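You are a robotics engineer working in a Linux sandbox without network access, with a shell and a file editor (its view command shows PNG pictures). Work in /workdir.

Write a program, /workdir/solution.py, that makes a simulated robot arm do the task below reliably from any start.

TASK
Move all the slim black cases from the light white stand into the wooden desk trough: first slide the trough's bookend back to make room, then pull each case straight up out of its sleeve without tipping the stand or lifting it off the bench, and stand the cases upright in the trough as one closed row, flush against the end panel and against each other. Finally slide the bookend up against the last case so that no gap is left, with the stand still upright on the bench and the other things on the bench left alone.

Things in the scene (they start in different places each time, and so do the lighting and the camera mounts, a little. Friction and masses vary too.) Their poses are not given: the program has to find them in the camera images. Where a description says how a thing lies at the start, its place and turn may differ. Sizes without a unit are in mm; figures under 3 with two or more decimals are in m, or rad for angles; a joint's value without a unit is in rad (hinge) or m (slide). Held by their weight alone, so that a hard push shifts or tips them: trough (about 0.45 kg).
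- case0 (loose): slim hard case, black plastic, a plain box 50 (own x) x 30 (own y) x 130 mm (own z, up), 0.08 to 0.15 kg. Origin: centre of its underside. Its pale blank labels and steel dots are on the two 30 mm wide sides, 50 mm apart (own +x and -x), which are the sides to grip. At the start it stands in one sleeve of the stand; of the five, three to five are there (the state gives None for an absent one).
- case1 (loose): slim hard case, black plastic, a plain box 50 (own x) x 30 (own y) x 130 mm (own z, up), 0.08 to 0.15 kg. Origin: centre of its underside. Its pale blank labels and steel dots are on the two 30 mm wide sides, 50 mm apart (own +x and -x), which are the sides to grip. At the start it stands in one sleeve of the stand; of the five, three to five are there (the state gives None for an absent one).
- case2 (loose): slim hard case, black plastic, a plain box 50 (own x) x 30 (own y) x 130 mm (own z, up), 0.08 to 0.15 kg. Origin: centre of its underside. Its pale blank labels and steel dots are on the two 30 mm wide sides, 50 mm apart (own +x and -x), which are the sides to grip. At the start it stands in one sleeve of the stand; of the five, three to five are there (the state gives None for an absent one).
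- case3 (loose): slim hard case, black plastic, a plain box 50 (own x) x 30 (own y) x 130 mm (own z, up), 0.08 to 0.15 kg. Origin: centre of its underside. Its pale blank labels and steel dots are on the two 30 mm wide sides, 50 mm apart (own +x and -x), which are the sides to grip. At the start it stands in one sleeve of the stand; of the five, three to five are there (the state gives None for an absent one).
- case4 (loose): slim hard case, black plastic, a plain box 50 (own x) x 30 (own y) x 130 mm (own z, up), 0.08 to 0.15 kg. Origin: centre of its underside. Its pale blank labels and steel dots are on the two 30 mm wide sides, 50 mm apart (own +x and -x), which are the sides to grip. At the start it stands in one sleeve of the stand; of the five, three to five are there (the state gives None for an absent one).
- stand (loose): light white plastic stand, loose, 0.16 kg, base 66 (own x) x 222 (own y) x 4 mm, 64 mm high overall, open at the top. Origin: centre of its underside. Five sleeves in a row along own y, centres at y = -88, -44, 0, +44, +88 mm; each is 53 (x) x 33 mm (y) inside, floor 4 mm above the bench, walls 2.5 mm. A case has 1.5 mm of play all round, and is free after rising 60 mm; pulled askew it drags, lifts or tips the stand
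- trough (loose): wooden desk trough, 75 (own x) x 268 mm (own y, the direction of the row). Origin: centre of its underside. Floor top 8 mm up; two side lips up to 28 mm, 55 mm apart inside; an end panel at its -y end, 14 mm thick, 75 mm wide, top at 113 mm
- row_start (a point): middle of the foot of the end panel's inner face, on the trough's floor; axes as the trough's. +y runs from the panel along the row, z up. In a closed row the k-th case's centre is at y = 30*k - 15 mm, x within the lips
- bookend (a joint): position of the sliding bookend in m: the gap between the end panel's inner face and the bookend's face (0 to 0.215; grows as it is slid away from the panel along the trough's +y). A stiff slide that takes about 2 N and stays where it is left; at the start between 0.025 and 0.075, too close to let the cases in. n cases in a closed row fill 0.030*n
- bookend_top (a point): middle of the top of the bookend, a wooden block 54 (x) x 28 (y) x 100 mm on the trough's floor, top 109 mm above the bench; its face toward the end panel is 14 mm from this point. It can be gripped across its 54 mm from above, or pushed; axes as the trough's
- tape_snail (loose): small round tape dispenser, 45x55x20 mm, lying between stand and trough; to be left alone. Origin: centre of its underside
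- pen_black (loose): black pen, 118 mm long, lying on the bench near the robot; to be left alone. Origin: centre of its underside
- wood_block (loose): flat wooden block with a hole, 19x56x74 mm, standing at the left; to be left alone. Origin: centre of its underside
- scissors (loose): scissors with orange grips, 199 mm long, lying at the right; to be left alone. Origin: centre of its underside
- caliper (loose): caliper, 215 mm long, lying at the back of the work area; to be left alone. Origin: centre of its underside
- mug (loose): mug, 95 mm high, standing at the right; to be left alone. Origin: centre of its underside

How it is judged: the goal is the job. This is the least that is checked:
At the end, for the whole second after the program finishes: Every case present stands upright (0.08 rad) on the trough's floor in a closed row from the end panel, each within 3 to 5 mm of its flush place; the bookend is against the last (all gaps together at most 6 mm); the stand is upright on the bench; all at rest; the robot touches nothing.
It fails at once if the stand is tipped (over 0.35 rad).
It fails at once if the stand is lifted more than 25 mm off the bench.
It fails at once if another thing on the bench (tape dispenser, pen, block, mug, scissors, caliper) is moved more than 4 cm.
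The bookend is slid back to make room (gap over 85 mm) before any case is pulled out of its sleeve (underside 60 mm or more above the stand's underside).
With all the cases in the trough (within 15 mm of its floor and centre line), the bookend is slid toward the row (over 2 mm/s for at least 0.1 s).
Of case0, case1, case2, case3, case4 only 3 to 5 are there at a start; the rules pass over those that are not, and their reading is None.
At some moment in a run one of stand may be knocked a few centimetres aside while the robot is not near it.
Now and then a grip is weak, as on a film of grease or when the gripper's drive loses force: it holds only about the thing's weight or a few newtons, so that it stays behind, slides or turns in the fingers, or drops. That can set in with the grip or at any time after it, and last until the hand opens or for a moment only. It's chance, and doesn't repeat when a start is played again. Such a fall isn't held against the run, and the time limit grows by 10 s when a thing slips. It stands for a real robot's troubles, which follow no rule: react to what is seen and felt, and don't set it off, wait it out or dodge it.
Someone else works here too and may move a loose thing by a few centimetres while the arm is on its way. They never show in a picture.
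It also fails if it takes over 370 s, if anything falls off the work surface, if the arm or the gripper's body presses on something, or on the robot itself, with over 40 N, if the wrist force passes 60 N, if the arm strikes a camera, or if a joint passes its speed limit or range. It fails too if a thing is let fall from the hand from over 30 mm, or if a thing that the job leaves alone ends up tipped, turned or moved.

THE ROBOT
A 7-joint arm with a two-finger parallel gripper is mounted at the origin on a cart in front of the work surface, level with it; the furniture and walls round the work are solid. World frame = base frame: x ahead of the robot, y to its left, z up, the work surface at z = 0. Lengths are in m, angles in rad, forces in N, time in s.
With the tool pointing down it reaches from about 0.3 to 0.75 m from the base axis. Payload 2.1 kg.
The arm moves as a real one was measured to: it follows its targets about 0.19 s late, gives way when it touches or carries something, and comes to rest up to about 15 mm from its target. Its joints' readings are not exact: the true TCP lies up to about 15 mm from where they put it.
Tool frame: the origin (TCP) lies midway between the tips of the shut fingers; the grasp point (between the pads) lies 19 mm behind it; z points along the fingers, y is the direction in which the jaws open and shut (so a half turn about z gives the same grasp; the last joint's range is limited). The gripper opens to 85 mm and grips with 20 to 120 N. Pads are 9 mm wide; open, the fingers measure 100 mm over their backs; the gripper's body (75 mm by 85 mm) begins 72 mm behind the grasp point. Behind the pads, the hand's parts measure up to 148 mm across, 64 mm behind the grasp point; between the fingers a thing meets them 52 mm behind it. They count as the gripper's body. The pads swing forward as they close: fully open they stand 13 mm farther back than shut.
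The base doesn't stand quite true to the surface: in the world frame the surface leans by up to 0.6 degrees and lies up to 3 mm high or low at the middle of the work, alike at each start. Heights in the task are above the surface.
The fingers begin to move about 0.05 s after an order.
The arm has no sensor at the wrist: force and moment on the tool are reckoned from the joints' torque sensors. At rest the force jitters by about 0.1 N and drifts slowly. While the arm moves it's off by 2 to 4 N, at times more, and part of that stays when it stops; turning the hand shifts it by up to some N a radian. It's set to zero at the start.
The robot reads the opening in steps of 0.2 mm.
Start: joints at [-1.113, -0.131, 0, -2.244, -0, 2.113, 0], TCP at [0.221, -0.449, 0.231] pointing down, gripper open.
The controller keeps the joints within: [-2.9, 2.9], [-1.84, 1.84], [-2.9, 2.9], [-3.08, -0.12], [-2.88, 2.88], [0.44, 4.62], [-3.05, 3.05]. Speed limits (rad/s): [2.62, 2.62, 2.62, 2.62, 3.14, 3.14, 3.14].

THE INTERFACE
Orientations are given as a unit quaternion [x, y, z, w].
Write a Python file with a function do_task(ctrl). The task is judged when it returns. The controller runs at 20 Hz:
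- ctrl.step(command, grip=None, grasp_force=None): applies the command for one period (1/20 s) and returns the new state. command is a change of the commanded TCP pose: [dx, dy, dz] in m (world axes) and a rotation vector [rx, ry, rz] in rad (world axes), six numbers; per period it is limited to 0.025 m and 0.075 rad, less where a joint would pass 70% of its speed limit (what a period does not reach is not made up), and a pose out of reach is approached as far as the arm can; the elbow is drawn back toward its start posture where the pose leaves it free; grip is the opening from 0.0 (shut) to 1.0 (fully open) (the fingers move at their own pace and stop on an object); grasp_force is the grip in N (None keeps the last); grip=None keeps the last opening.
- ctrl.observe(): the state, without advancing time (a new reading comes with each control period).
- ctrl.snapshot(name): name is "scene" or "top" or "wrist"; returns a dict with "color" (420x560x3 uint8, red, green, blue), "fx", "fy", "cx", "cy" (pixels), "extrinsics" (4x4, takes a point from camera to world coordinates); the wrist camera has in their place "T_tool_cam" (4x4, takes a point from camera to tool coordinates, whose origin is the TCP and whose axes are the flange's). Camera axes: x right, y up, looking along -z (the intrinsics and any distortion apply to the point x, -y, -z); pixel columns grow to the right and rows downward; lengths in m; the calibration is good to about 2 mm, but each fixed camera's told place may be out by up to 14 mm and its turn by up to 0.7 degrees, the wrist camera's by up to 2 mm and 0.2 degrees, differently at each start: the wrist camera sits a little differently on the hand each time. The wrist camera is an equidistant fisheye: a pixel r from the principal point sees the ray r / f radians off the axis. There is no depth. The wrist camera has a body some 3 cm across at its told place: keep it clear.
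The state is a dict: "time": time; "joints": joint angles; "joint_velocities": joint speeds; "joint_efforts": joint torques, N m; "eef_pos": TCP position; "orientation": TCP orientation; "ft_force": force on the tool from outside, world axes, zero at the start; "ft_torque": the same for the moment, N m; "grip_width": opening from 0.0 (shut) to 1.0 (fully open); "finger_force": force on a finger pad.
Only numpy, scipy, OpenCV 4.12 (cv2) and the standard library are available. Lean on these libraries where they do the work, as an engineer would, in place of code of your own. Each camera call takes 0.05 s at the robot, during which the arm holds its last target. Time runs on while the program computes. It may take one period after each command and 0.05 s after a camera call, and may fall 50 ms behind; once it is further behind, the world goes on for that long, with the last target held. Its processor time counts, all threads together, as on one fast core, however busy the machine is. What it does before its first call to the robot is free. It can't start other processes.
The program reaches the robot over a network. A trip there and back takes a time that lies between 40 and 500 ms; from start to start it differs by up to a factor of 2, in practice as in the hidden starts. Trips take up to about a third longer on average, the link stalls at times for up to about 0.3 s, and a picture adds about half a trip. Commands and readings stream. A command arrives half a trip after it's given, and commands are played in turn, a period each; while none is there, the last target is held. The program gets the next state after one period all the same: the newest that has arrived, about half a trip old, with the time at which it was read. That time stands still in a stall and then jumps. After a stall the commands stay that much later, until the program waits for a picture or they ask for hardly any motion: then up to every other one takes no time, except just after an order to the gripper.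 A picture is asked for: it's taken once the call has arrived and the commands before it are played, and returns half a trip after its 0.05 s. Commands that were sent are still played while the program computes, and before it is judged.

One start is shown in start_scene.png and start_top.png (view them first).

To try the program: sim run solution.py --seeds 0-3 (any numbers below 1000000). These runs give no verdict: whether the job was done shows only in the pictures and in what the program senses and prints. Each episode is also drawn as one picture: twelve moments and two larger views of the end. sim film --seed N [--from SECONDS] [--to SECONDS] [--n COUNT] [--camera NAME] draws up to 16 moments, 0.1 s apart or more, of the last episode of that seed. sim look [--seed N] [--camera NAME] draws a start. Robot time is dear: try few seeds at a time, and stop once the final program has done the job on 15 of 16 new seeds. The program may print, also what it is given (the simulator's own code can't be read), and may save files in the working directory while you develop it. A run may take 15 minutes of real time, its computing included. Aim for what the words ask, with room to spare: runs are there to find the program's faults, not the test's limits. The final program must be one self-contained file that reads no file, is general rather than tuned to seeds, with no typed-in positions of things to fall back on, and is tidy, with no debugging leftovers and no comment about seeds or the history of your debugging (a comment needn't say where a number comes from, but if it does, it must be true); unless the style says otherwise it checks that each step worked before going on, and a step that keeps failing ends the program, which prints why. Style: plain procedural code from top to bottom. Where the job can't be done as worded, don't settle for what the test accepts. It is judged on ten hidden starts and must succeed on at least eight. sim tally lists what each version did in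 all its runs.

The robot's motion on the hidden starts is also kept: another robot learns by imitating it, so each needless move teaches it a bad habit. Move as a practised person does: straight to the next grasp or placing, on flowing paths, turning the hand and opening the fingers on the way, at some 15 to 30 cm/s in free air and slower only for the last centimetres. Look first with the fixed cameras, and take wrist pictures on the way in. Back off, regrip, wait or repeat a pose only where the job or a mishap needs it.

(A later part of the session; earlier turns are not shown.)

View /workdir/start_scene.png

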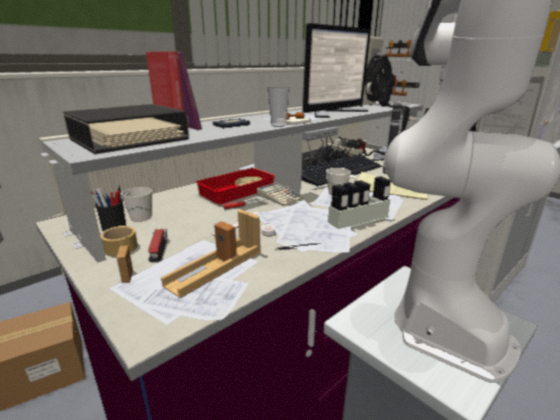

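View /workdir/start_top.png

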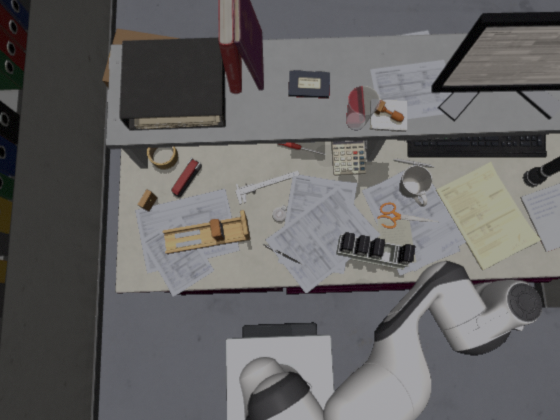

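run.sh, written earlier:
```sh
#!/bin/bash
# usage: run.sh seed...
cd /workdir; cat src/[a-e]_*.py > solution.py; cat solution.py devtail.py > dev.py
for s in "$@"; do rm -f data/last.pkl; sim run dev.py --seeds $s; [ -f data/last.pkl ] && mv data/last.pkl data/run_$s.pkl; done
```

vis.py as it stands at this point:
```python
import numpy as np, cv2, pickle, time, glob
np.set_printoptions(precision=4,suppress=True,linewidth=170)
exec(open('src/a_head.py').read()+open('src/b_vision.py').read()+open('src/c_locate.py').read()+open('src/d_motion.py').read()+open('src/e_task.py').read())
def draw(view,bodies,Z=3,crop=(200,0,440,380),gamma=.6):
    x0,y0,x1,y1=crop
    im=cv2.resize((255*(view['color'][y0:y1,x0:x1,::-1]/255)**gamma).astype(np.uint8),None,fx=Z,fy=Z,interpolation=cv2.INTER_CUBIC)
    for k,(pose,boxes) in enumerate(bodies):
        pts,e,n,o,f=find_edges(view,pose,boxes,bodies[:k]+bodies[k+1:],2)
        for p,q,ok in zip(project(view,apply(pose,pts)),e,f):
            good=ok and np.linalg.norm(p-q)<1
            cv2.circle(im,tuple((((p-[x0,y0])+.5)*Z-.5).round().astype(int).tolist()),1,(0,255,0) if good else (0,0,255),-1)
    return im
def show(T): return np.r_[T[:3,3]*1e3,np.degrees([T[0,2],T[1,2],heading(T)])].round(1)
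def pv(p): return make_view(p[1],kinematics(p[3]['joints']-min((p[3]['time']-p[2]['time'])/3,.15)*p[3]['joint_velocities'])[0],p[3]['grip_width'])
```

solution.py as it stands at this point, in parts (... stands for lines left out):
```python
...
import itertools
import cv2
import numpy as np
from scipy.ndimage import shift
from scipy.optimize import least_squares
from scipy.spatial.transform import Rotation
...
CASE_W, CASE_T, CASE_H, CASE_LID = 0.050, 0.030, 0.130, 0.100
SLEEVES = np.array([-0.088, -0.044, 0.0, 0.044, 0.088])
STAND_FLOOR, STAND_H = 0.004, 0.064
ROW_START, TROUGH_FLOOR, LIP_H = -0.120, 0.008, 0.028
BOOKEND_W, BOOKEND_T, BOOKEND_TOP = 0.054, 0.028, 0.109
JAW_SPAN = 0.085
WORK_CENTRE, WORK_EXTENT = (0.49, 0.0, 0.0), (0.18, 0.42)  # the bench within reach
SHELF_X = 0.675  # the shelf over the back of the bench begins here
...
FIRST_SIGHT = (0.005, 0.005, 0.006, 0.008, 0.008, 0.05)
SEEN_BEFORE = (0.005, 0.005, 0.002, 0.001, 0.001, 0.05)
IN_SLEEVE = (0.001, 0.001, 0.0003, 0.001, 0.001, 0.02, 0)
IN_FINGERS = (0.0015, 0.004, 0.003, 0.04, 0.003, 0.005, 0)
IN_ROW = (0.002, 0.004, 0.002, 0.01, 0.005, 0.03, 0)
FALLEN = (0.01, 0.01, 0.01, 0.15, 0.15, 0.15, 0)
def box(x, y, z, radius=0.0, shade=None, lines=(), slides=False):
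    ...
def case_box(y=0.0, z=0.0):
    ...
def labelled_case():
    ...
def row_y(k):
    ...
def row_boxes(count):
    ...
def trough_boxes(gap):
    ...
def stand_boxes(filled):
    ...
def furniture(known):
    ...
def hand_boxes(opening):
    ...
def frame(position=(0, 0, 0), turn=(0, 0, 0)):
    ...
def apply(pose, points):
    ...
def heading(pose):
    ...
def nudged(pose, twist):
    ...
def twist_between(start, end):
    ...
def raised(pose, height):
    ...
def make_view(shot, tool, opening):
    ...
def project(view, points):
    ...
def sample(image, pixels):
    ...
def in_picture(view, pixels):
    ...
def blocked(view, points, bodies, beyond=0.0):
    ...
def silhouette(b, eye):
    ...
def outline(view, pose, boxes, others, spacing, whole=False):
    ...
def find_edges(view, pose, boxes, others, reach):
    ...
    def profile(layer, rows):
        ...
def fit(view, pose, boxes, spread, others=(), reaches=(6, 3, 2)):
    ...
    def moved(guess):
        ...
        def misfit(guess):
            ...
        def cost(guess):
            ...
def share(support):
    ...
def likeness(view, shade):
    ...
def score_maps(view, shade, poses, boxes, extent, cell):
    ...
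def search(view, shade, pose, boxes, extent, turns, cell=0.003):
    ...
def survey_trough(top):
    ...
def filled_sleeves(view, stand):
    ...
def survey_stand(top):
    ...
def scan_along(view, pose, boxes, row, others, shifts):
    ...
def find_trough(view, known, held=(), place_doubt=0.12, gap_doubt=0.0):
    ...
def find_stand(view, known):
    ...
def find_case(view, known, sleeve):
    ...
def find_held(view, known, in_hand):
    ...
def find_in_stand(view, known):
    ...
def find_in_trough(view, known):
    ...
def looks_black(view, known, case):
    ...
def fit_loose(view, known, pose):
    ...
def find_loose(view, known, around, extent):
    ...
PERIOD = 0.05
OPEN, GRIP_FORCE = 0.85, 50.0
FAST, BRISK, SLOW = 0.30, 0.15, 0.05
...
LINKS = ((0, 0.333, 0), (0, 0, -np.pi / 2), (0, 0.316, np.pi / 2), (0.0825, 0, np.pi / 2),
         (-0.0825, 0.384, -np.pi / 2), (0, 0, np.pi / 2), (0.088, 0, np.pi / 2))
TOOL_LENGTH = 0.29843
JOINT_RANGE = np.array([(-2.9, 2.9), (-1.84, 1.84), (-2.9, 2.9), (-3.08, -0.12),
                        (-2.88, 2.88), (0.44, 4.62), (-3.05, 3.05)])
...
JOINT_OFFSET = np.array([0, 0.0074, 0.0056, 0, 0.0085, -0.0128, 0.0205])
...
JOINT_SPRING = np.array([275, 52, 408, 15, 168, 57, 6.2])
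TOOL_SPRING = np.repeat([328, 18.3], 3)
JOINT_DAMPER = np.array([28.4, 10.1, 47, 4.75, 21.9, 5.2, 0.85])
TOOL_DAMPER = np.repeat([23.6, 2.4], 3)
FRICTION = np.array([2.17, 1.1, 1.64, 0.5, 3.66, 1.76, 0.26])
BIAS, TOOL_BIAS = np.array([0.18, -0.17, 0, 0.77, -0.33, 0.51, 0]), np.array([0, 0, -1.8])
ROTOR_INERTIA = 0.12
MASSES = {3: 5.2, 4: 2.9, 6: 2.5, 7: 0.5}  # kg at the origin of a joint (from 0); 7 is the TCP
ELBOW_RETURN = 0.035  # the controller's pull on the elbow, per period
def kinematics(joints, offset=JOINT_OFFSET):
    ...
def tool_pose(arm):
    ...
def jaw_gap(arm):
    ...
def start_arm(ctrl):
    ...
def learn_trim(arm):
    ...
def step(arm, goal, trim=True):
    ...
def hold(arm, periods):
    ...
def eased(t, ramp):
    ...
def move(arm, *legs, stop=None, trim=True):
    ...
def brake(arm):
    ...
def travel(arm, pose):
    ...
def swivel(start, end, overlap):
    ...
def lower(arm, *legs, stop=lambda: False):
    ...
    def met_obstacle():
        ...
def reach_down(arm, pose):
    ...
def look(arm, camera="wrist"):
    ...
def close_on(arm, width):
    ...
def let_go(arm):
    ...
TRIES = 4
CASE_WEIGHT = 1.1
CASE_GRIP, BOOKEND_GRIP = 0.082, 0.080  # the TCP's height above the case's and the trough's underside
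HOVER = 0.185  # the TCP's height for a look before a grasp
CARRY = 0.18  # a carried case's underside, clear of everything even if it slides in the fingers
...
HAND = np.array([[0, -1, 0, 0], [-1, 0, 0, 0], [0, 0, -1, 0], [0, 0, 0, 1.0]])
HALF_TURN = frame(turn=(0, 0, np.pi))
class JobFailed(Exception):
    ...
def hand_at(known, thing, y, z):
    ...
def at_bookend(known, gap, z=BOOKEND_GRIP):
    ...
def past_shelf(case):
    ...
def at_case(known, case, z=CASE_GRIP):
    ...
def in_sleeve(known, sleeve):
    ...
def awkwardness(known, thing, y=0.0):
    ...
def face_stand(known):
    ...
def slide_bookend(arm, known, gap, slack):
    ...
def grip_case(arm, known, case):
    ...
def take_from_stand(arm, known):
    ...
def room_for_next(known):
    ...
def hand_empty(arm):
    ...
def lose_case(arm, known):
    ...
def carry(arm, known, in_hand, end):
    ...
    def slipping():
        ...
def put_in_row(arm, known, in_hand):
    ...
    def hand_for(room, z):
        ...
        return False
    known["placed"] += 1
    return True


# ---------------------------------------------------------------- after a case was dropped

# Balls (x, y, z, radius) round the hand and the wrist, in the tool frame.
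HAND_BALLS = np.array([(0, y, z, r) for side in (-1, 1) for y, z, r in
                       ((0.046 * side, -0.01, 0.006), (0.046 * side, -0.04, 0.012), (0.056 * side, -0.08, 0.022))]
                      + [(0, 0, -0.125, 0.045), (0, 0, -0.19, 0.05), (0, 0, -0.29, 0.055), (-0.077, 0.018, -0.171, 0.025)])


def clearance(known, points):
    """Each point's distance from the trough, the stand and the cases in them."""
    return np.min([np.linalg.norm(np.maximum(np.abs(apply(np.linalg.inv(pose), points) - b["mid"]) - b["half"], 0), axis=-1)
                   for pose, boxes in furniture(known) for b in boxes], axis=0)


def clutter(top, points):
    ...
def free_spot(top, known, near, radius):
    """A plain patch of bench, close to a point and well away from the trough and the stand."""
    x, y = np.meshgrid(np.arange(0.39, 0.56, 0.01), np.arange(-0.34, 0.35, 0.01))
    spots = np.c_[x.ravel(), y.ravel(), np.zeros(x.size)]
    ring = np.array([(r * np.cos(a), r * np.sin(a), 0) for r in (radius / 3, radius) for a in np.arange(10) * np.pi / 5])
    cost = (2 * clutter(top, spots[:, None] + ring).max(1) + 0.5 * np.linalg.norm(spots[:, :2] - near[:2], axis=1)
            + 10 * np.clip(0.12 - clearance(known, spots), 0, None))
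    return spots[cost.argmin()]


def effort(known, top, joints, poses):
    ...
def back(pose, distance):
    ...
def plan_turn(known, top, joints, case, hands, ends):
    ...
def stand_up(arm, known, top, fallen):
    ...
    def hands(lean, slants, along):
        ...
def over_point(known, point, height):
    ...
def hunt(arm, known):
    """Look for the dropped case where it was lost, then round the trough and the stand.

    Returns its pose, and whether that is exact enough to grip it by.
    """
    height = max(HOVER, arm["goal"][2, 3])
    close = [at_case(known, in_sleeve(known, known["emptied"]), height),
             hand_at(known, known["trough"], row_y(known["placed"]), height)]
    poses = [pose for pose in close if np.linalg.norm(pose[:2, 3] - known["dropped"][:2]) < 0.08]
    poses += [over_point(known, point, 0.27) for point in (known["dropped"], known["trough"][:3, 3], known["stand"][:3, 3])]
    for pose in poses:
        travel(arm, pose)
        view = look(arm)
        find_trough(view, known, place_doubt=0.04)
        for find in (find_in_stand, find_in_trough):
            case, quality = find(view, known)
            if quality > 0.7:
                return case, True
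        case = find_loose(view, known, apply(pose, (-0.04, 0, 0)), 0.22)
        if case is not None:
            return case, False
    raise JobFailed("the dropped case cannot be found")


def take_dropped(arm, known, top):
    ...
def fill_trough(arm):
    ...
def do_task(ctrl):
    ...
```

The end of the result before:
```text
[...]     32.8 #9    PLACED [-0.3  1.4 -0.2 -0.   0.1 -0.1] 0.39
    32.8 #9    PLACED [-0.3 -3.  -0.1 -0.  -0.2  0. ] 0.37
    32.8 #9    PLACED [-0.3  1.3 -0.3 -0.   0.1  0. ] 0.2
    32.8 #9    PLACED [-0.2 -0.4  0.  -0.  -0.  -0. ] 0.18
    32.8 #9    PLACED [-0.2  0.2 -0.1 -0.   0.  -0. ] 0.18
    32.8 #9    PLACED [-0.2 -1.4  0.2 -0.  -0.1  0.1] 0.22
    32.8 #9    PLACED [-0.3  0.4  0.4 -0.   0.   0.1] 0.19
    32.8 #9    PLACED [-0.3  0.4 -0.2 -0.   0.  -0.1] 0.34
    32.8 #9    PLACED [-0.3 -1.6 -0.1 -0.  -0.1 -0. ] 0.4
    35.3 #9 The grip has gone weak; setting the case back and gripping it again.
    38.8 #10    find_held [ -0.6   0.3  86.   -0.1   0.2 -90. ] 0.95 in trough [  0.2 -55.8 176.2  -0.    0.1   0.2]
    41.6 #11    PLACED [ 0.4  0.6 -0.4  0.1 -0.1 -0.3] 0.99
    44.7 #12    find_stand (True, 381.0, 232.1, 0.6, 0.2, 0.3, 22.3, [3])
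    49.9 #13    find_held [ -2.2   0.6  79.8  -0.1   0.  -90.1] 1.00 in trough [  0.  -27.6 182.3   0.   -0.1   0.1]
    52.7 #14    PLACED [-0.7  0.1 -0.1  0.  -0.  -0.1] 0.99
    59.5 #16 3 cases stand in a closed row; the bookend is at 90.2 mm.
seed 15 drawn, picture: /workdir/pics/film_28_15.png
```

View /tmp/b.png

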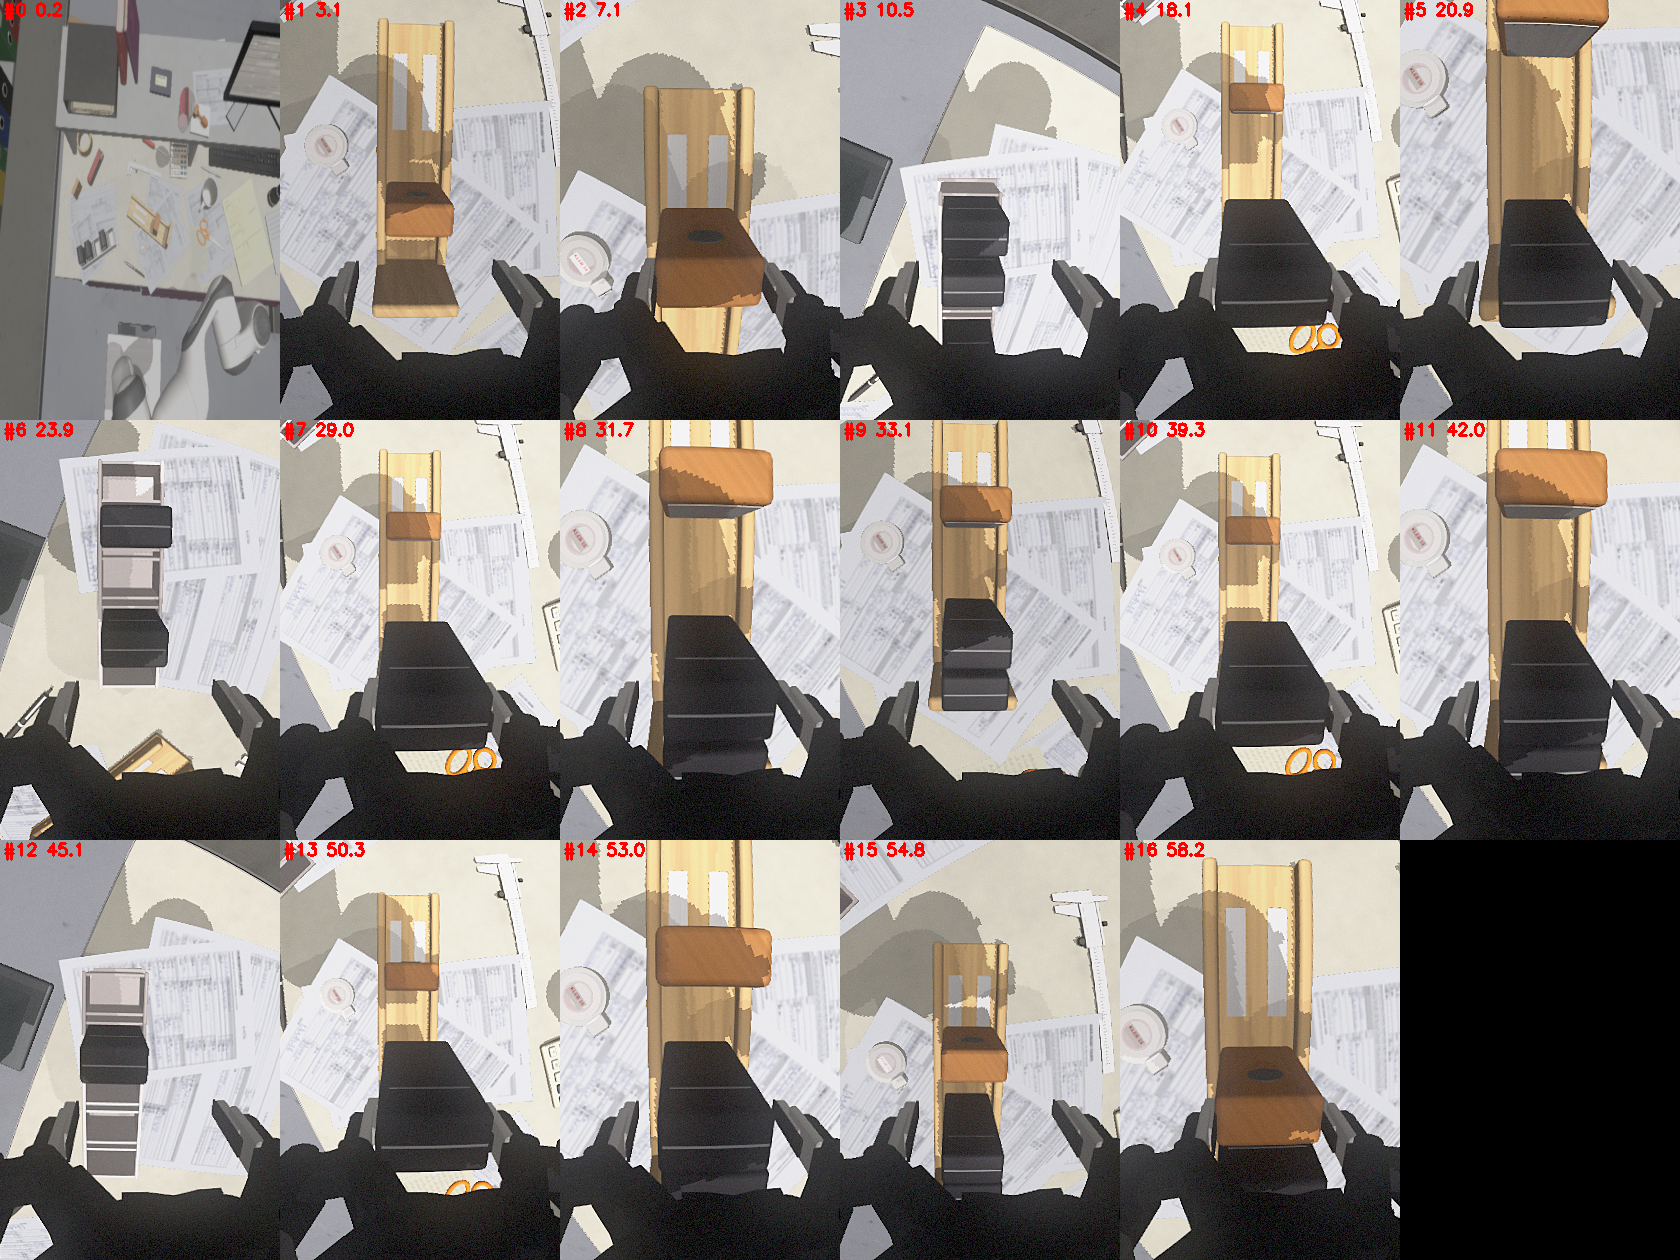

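```bash
cd /workdir && cat src/[a-e]_*.py > solution.py; python -m pyflakes solution.py 2>&1 | head; python - <<'E'
import re,ast
s=open('/workdir/solution.py').read();t=ast.parse(s)
names=set()
for n in t.body:
    if isinstance(n,ast.FunctionDef): names.add(n.name)
    if isinstance(n,ast.Assign): names|={x.id for tg in n.targets for x in ast.walk(tg) if isinstance(x,ast.Name)}
print([n for n in names if len(re.findall(r'\b%s\b'%n,s))<2])
print([(i+1,len(l)) for i,l in enumerate(s.split('\n')) if len(l)>120],len(s.split('\n')))
E
sed -n '/^def take_from_stand/,/^# ---.*after a case/p' solution.py
```

```text
['do_task']
[(998, 123), (1003, 124), (1019, 121), (1131, 124)] 1210
def take_from_stand(arm, known):
    """Grip the next case in the stand. Returns its pose in the tool frame, or None."""
    # The outer cases go first, so that the light stand stays balanced.
    sleeve = max(known["filled"], key=lambda i: abs(SLEEVES[i]))
    for attempt in range(TRIES):
        before = in_sleeve(known, sleeve)
        travel(arm, at_case(known, before, HOVER + 0.03 * attempt))
        view = look(arm)
        first_sight, count = not known["stand_seen"], len(known["filled"])
        if find_stand(view, known):
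            break
        print("The stand is not seen; looking from higher up.")
    else:
        raise JobFailed("the stand and its cases cannot be found")
    if first_sight and known["filled"]:
        along = apply(np.linalg.inv(known["stand"]), before[:3, 3])[1]
        sleeve = min(known["filled"], key=lambda i: abs(SLEEVES[i] - along) - 0.7 * abs(SLEEVES[i]))
    if len(known["filled"]) < count and not first_sight:
        print("A case is missing from its sleeve.")
        known["dropped"], known["emptied"] = before[:3, 3], sleeve
        return None
    if sleeve not in known["filled"] or not room_for_next(known):
        return None
    in_hand = grip_case(arm, known, find_case(view, known, sleeve)[0])
    if in_hand is not None:
        known["filled"].remove(sleeve)
        known["emptied"] = sleeve
    return in_hand


def room_for_next(known):
    return known["gap"] > CASE_T * (known["placed"] + 1) + 0.014


def hand_empty(arm):
    return jaw_gap(arm) < CASE_W - 0.006


def lose_case(arm, known):
    print("The case has slipped out of the fingers.")
    known["dropped"] = tool_pose(arm)[:3, 3]
    brake(arm)
    let_go(arm)
    return False


def carry(arm, known, in_hand, end):
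    """Pull the gripped case straight up and bring the hand to a pose. Returns False if the case is lost."""
    # Once out of its sleeve, a case near the shelf is drawn away from it as it rises.
    here, case = arm["goal"], arm["goal"] @ in_hand
    upward, away = known["stand"][:3, 2], -case[:3, 0] * case[0, 0] * past_shelf(case)
    out, up = (nudged(here, [*way, 0, 0, 0]) for way in (0.07 * upward, (CARRY - STAND_FLOOR) * upward + away))

    def slipping():
        still_low = arm["goal"][2, 3] < here[2, 3] + 0.04
        return hand_empty(arm) or (still_low and arm["state"]["finger_force"] < 0.4 * GRIP_FORCE)

    for _ in range(TRIES):
        arm["push"] = np.array([0, 0, CASE_WEIGHT])
        if move(arm, (out, 0.1, 0), (up, FAST, 0.45), *swivel(up, end, 0.35), stop=slipping):
            return True
        if hand_empty(arm):
            return False
        print("The grip has gone weak; setting the case back and gripping it again.")
        brake(arm)
        move(arm, (here, BRISK, 0))
        let_go(arm)
        hold(arm, arm["lag"])
        close_on(arm, CASE_W)
    raise JobFailed("the fingers do not hold the case")


def put_in_row(arm, known, in_hand):
    """Carry the gripped case over to the trough and stand it against the row."""
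    place = row_y(known["placed"])

    def hand_for(room, z):
        return known["trough"] @ frame((0, place + room, z)) @ np.linalg.inv(in_hand)

    # Over the first places the hand waits a little farther along, where it sees the trough's end.
    over = hand_for(max(0.015, -0.07 - place), CARRY)
    if not carry(arm, known, in_hand, over):
        return lose_case(arm, known)
    for _ in range(TRIES):
        view = look(arm)
        if hand_empty(arm):
            return lose_case(arm, known)
        seen = find_held(view, known, in_hand)
        if seen is None or not find_trough(view, known, [(view["tool"] @ seen, [case_box()])]):
            print("The trough or the held case is not seen; looking again.")
            move(arm, (raised(arm["goal"], 0.02), BRISK, 0))
            continue
        in_hand = seen
        # Down beside the row, slowly between the lips, up to the row just above the floor, and down.
        height = apply(np.linalg.inv(known["trough"]) @ arm["goal"] @ in_hand, (0, 0, 0))[2]
        if lower(arm, (hand_for(0.009, height), BRISK, 0), (hand_for(0.006, LIP_H + 0.012), 0.2, 0.4),
                 (hand_for(0.004, TROUGH_FLOOR + 0.003), SLOW, 0.35),
                 (hand_for(-0.001, TROUGH_FLOOR + 0.003), SLOW, 0.25),
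                 (hand_for(-0.001, TROUGH_FLOOR - 0.003), SLOW, 0.25),
                 stop=lambda: hand_empty(arm)) or hand_empty(arm):
            break
        print("The case met something on its way down.")
        move(arm, (raised(arm["goal"], over[2, 3] - arm["goal"][2, 3]), BRISK, 0))
    else:
        raise JobFailed("the case cannot be brought down into the trough")
    if hand_empty(arm):
        return lose_case(arm, known)
    let_go(arm)

    view = look(arm)
    find_trough(view, known, [(view["tool"] @ in_hand, [case_box()])], 0.012)
    spot = known["trough"] @ frame((0, place, TROUGH_FLOOR))
    case, _, support = fit(view, spot, [case_box()], IN_ROW, furniture(known), (10, 5, 2))
    off = twist_between(np.eye(4), np.linalg.inv(spot) @ case)
    if share(support) < 0.5 or np.abs(off[:3]).max() > 0.004 or np.abs(off[3:5]).max() > 0.05:
        print("The case does not stand flush in the row.")
        known["dropped"] = spot[:3, 3]
        return False
    known["placed"] += 1
    return True


# ---------------------------------------------------------------- after a case was dropped
```

```bash
cd /workdir && python - <<'E'
p='src/e_task.py';s=open(p).read()
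a=s.index('HAND_BALLS = ');b=s.index('def clearance')
s=s[:a]+'''FINGER_BALLS = ((0.046, -0.01, 0.006), (0.046, -0.04, 0.012), (0.056, -0.08, 0.022))
HAND_BALLS = np.array([(0, side * y, z, radius) for side in (-1, 1) for y, z, radius in FINGER_BALLS]
                      + [(0, 0, -0.125, 0.045), (0, 0, -0.19, 0.05), (0, 0, -0.29, 0.055)]
                      + [(-0.077, 0.018, -0.171, 0.025)])


'''+s[b:]
s=s.replace("# Balls (x, y, z, radius) round the hand and the wrist, in the tool frame.","# Balls round the fingers (y, z, radius), and with them the wrist and its camera (x, y, z, radius).")
s=s.replace('''    return np.min([np.linalg.norm(np.maximum(np.abs(apply(np.linalg.inv(pose), points) - b["mid"]) - b["half"], 0), axis=-1)
                   for pose, boxes in furniture(known) for b in boxes], axis=0)''','''    beyond = [np.abs(apply(np.linalg.inv(pose), points) - b["mid"]) - b["half"]
              for pose, boxes in furniture(known) for b in boxes]
    return np.linalg.norm(np.maximum(beyond, 0), axis=-1).min(0)''')
s=s.replace('''    ring = np.array([(r * np.cos(a), r * np.sin(a), 0) for r in (radius / 3, radius) for a in np.arange(10) * np.pi / 5])''','''    ring = np.array([(r * np.cos(a), r * np.sin(a), 0)
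                     for r in (radius / 3, radius) for a in np.arange(10) * np.pi / 5])''')
s=s.replace('''    poses += [over_point(known, point, 0.27) for point in (known["dropped"], known["trough"][:3, 3], known["stand"][:3, 3])]''','''    poses += [over_point(known, point, 0.27)
              for point in (known["dropped"], known["trough"][:3, 3], known["stand"][:3, 3])]''')
s=s.replace('''        if lower(arm, (hand_for(0.009, height), BRISK, 0), (hand_for(0.006, LIP_H + 0.012), 0.2, 0.4),
                 (hand_for(0.004, TROUGH_FLOOR + 0.003), SLOW, 0.35),
                 (hand_for(-0.001, TROUGH_FLOOR + 0.003), SLOW, 0.25),
                 (hand_for(-0.001, TROUGH_FLOOR - 0.003), SLOW, 0.25),
                 stop=lambda: hand_empty(arm)) or hand_empty(arm):
''','''        legs = [(hand_for(0.009, height), BRISK, 0),
                (hand_for(0.006, LIP_H + 0.012), 0.2, 0.4),
                (hand_for(0.004, TROUGH_FLOOR + 0.003), SLOW, 0.35),
                (hand_for(-0.001, TROUGH_FLOOR + 0.003), SLOW, 0.25),
                (hand_for(-0.001, TROUGH_FLOOR - 0.003), SLOW, 0.25)]
        if lower(arm, *legs, stop=lambda: hand_empty(arm)) or hand_empty(arm):
''')
open(p,'w').write(s)
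E
cat src/[a-e]_*.py > solution.py; awk 'length>120' solution.py; OMP_NUM_THREADS=1 python -c "
from vis import *
k=dict(trough=frame((.5,0,0)),stand=frame((.5,.3,0)),gap=.1,placed=1,filled=[1]);print(clearance(k,np.array([[.5,0,.2],[.6,.3,0]])),HAND_BALLS.shape)"; sim run solution.py --seeds 100-103
```

```text
[0.091 0.071] (10, 4)
seed 100: ran (49.13 s, 0.99 s of it while the program computed)
  peaks (forces smoothed over 0.04 s; joint_speed as a share of its limit): {'wrist_N': 18.85, 'joint_speed': 0.43}; upsets: ['stand knocked at 19.3 s']
  printed:
    3 cases stand in a closed row; the bookend is at 90.0 mm.
seed 101: ran (55.48 s, 1.4 s of it while the program computed)
  peaks (forces smoothed over 0.04 s; joint_speed as a share of its limit): {'wrist_N': 17.41, 'joint_speed': 0.36}; upsets: ['stand knocked at 32.3 s']
  printed:
    The case does not stand flush in the row.
    3 cases stand in a closed row; the bookend is at 89.9 mm.
seed 102: ran (63.31 s, 1.09 s of it while the program computed)
  peaks (forces smoothed over 0.04 s; joint_speed as a share of its limit): {'wrist_N': 15.32, 'joint_speed': 0.37}; upsets: ['trough was moved 26 mm at 1.8 s', 'stand knocked at 55.1 s']
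  printed:
    4 cases stand in a closed row; the bookend is at 119.8 mm.
seed 103: ran (61.61 s, 1.12 s of it while the program computed)
  peaks (forces smoothed over 0.04 s; joint_speed as a share of its limit): {'wrist_N': 16.97, 'joint_speed': 0.27}; upsets: ['trough was moved 18 mm at 2.8 s', 'stand knocked at 35.3 s']
  printed:
    The grip has gone weak; setting the case back and gripping it again.
    4 cases stand in a closed row; the bookend is at 119.8 mm.
seed 100 drawn, picture: /workdir/pics/film_32_100.png
seed 101 drawn, picture: /workdir/pics/film_32_101.png
seed 102 drawn, picture: /workdir/pics/film_32_102.png
seed 103 drawn, picture: /workdir/pics/film_32_103.png
4 run
```

View /workdir/pics/film_32_101.png

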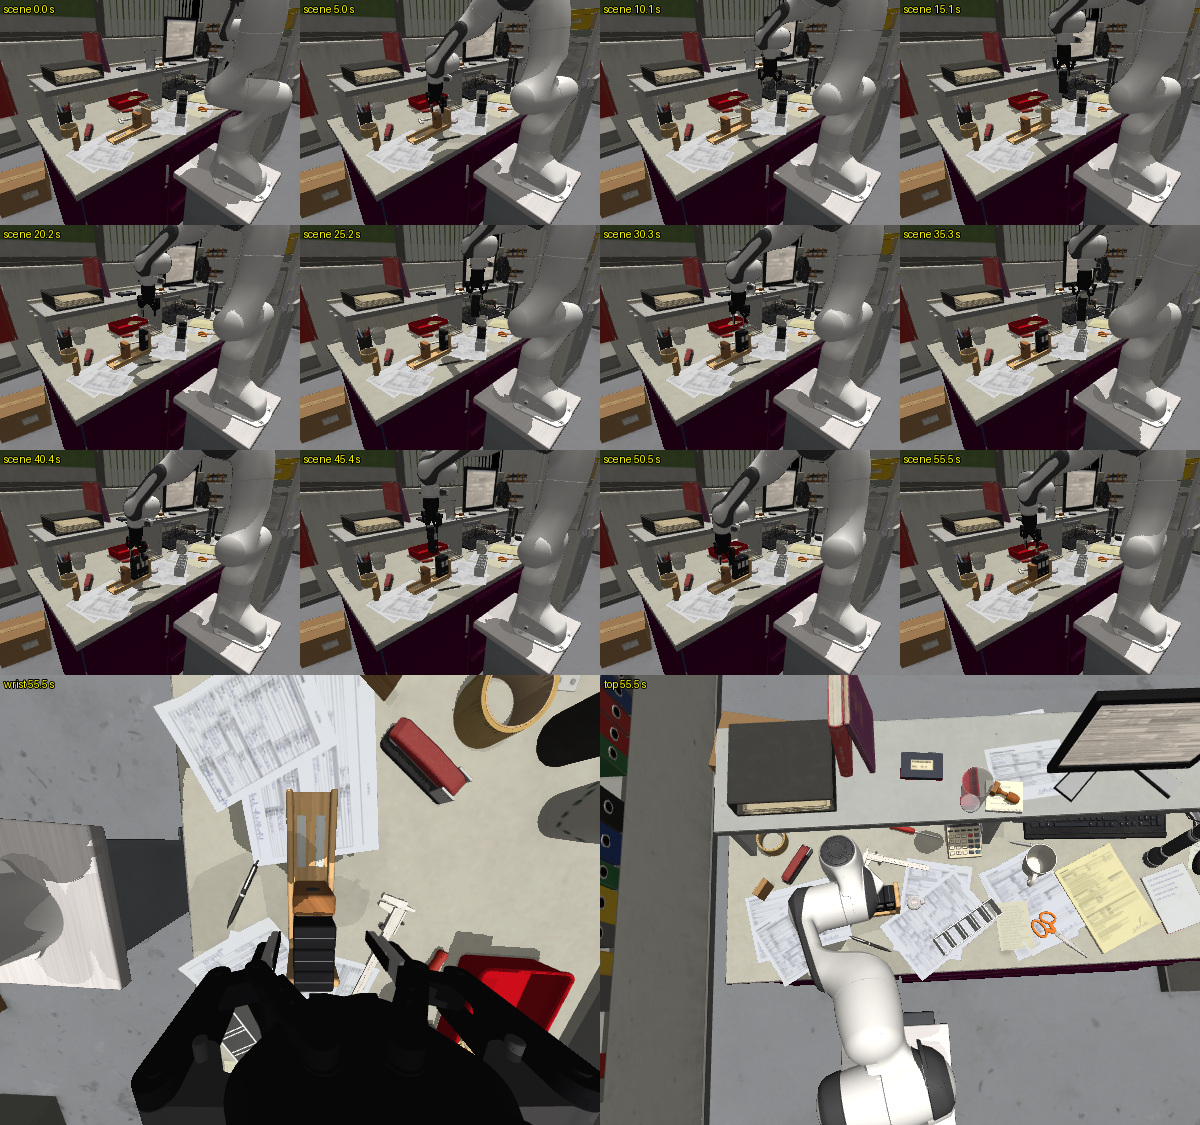

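```bash
cd /workdir && sim film --seed 101 --from 37.6 --to 42.1 --n 16 --camera wrist
```

```text
picture: /workdir/pics/part_1_101.png
```

View /workdir/pics/part_1_101.png

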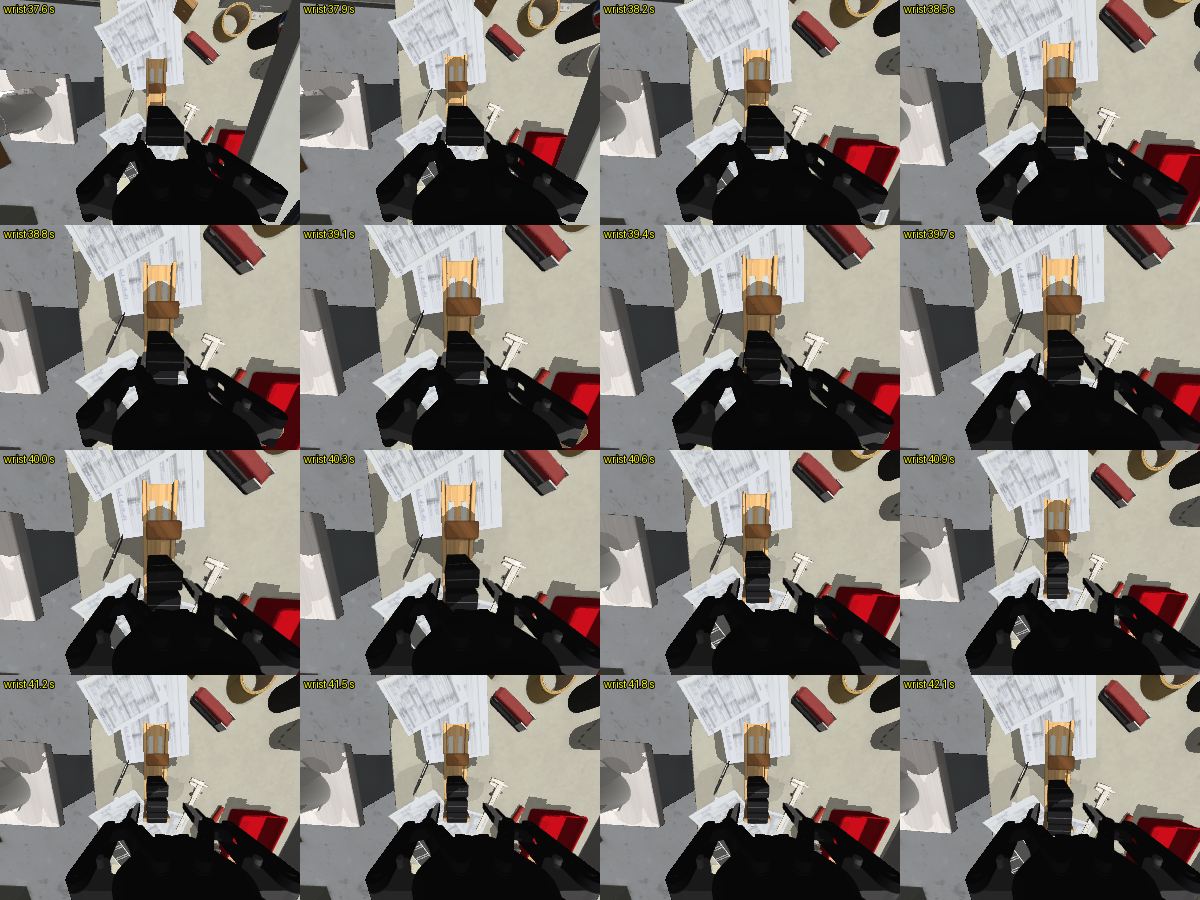

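```bash
cd /workdir && ./run.sh 101 2>&1 | grep -v "^1 run\|printed\|drawn" | head -50
```

```text
seed 101: ran (55.48 s, 1.39 s of it while the program computed)
  peaks (forces smoothed over 0.04 s; joint_speed as a share of its limit): {'wrist_N': 17.43, 'joint_speed': 0.36}; upsets: ['stand knocked at 32.3 s']
    3.2 #1    find_trough (True, 515.2, 105.4, 0.2, 0.3, 0.6, 4.3, 53.4, 0.99)
    7.1 #2    find_trough (True, 515.6, 106.7, 0.9, 0.1, 0.5, 4.5, 136.8, 1.0)
    10.5 #3    find_stand (True, 438.2, -239.4, 1.9, -0.0, 0.0, 35.0, [0, 1, 3])
    15.8 #4    find_held [  2.3  -1.3  81.4  -0.3  -0.  -89.9] 1.00 in trough [ -0.8 -70.6 180.8  -0.1   0.2   0.2]
    15.8 #4    find_trough (True, 515.6, 105.5, 1.3, 0.1, 0.5, 4.6, 136.8, 0.96)
    18.6 #5    find_trough (True, 515.0, 105.3, -0.2, 0.1, 0.5, 4.5, 136.8, 1.0)
    18.6 #5    PLACED [-0.5  0.7 -0.6  0.  -0.2 -0. ] 1.0
    21.2 #6    find_stand (True, 438.0, -239.6, 2.1, -0.0, 0.0, 35.0, [1, 3])
    26.2 #7    find_held [  2.1  -1.4  81.8  -0.2  -0.  -89.9] 1.00 in trough [ -0.9 -60.3 179.9   0.    0.1   0.1]
    26.2 #7    find_trough (True, 515.6, 105.1, 1.2, 0.1, 0.5, 4.5, 136.9, 1.0)
    28.9 #8    find_trough (True, 515.3, 105.6, 0.2, 0.1, 0.5, 4.5, 136.9, 1.0)
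    28.9 #8    PLACED [-0.9  0.3  0.1 -0.  -0.2 -0.2] 1.0
    31.5 #9    find_stand (True, 438.3, -239.6, 1.4, -0.0, 0.0, 35.0, [3])
    36.5 #10    find_held [ -0.1  -1.1  90.1  -1.9   0.1 -90. ] 0.34 in trough [ -1.6 -29.9 172.3   0.    1.9   0.2]
    36.5 #10    find_trough (True, 515.5, 104.8, 1.1, 0.1, 0.5, 4.3, 136.9, 0.99)
    39.4 #11    find_trough (True, 515.3, 106.1, 0.6, 0.1, 0.5, 4.5, 136.7, 0.97)
    39.4 #11    PLACED [ 0.2  0.4  0.2 -0.1 -0.  -0. ] 0.23
    39.4 #11 The case does not stand flush in the row.
    40.8 #12    find_trough (True, 515.8, 105.6, 1.1, 0.1, 0.5, 4.3, 136.8, 0.96)
    40.8 #12    find_stand (False, 438.3, -239.6, 1.4, -0.0, 0.0, 35.0, [3])
    40.8 #12    PLACED [-1.7  2.2 -0.3  0.1  0.3  0.7] 0.47
    40.8 #12    PLACED [-1.7  2.6 -0.3  0.1 -0.2  1.4] 1.0
    40.8 #12    PLACED [-1.8 -2.4 -0.3  0.1 -0.2  1.4] 1.0
    40.8 #12    PLACED [-1.2 -0.3 -0.5 -0.1 -0.1 -0.1] 0.36
    40.8 #12    PLACED [-1.1 -0.8 -0.6 -0.1 -0.1 -0.7] 0.36
    40.8 #12    PLACED [-0.7  0.6 -0.3 -0.   0.1 -0.4] 0.23
    40.8 #12    PLACED [-0.6 -0.4  0.1 -0.  -0.   1. ] 0.31
    40.8 #12    PLACED [-0.6  0.   0.3 -0.  -0.1  0.2] 0.28
    40.8 #12    PLACED [-0.5  0.8 -0.1 -0.  -0.   0.5] 0.27
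    40.8 #12    PLACED [-0.7 -0.1  0.2 -0.  -0.   1.6] 0.31
    40.8 #12    PLACED [-0.9 -0.8  0.1 -0.  -0.  -0.3] 0.15
    44.5 #13    find_held [ -0.   -1.8  81.7  -0.    0.1 -90.1] 0.99 in trough [ -0.4 -27.  179.7   0.   -0.1   0.4]
    44.5 #13    find_trough (True, 515.6, 105.3, 1.9, 0.1, 0.5, 4.3, 136.8, 0.99)
    47.2 #14    find_trough (True, 515.5, 104.1, 0.8, 0.1, 0.5, 4.3, 136.6, 1.0)
    47.2 #14    PLACED [-0.5  0.1 -0.2  0.  -0.1 -0.3] 1.0
    48.9 #15    find_trough (True, 515.9, 102.8, 1.4, 0.2, 0.7, 4.1, 137.2, 0.99)
    52.3 #16    find_trough (True, 515.8, 102.7, 0.7, -0.0, 0.6, 4.4, 89.9, 1.0)
    53.7 #16 3 cases stand in a closed row; the bookend is at 89.9 mm.
```

```bash
cd /workdir && cat > t21.py <<'E'
from vis import *
log,pics=pickle.load(open('data/run_101.pkl','rb'))
k=dict(trough=frame((.5155,.105,.001),(0,0,.077)),gap=.137,placed=2,stand=frame((.438,-.24,0),(0,0,.61)),filled=[])
ih=np.linalg.inv(frame((0,0,.082))@HAND)
ims=[]
for i in (7,10,13):
    v=pv(pics[i]);
    for sunk in (0,.003,-.003,.012):
        p,_,s=fit(v,v['tool']@frame((0,0,sunk))@ih,[case_box()],IN_FINGERS,furniture(k),(8,4,2));print(i,sunk,show(np.linalg.inv(v['tool'])@p),s[0])
    print(show(find_held(v,k,ih)))
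    ims+=[draw(v,[(v['tool']@find_held(v,k,ih),[case_box()])],Z=4,crop=(250,170,400,350))]
cv2.imwrite('/tmp/b.png',np.hstack(ims))
l=log[pics[9][4]:pics[10][4]];print([(round(x[2]['finger_force']),round(x[2]['grip_width']*85,1)) for x in l[::4]])
E
OMP_NUM_THREADS=1 timeout 300 python t21.py
```

View /tmp/b.png

```text
7 0 [  2.   -1.3  82.   -0.1  -0.1 -90. ] [83. 83.]
7 0.003 [  1.8  -1.3  82.2   0.   -0.1 -89.9] [84. 84.]
7 -0.003 [  2.   -1.3  81.8  -0.2  -0.  -89.9] [83. 83.]
7 0.012 [ -0.5   0.7  92.9  -0.4   0.  -90. ] [38. 81.]
[  2.   -1.3  82.   -0.1  -0.1 -90. ]
10 0 [  0.6  -0.8  83.   -0.4   0.  -90. ] [46. 95.]
10 0.003 [  1.   -0.7  85.1  -0.1   0.  -90. ] [40. 94.]
10 -0.003 [ -0.4  -0.9  79.3   0.    0.  -90. ] [36. 95.]
10 0.012 [ -0.2  -0.9  91.3  -1.5  -0.  -89.9] [ 68. 100.]
[ -0.2  -0.9  91.3  -1.5  -0.  -89.9]
13 0 [ -0.   -1.7  81.7  -0.    0.  -90.1] [97. 98.]
13 0.003 [ -0.   -1.7  81.8  -0.    0.  -90.1] [97. 98.]
13 -0.003 [ -0.1  -1.7  81.5  -0.1   0.  -90.1] [96. 97.]
13 0.012 [  2.5  -1.8  91.3  -1.5   0.  -90. ] [49. 91.]
[ -0.   -1.7  81.7  -0.    0.  -90.1]
[(0, 72.1), (0, 72.1), (0, 72.1), (0, 72.1), (0, 72.1), (0, 72.1), (0, 72.1), (0, 72.1), (52, 48.8), (52, 48.8), (52, 48.8), (52, 48.8), (52, 48.8), (52, 48.8), (52, 48.8), (52, 48.8), (52, 48.8), (52, 48.8), (52, 48.8), (52, 48.8), (52, 48.8), (52, 48.8), (52, 48.8)]
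```

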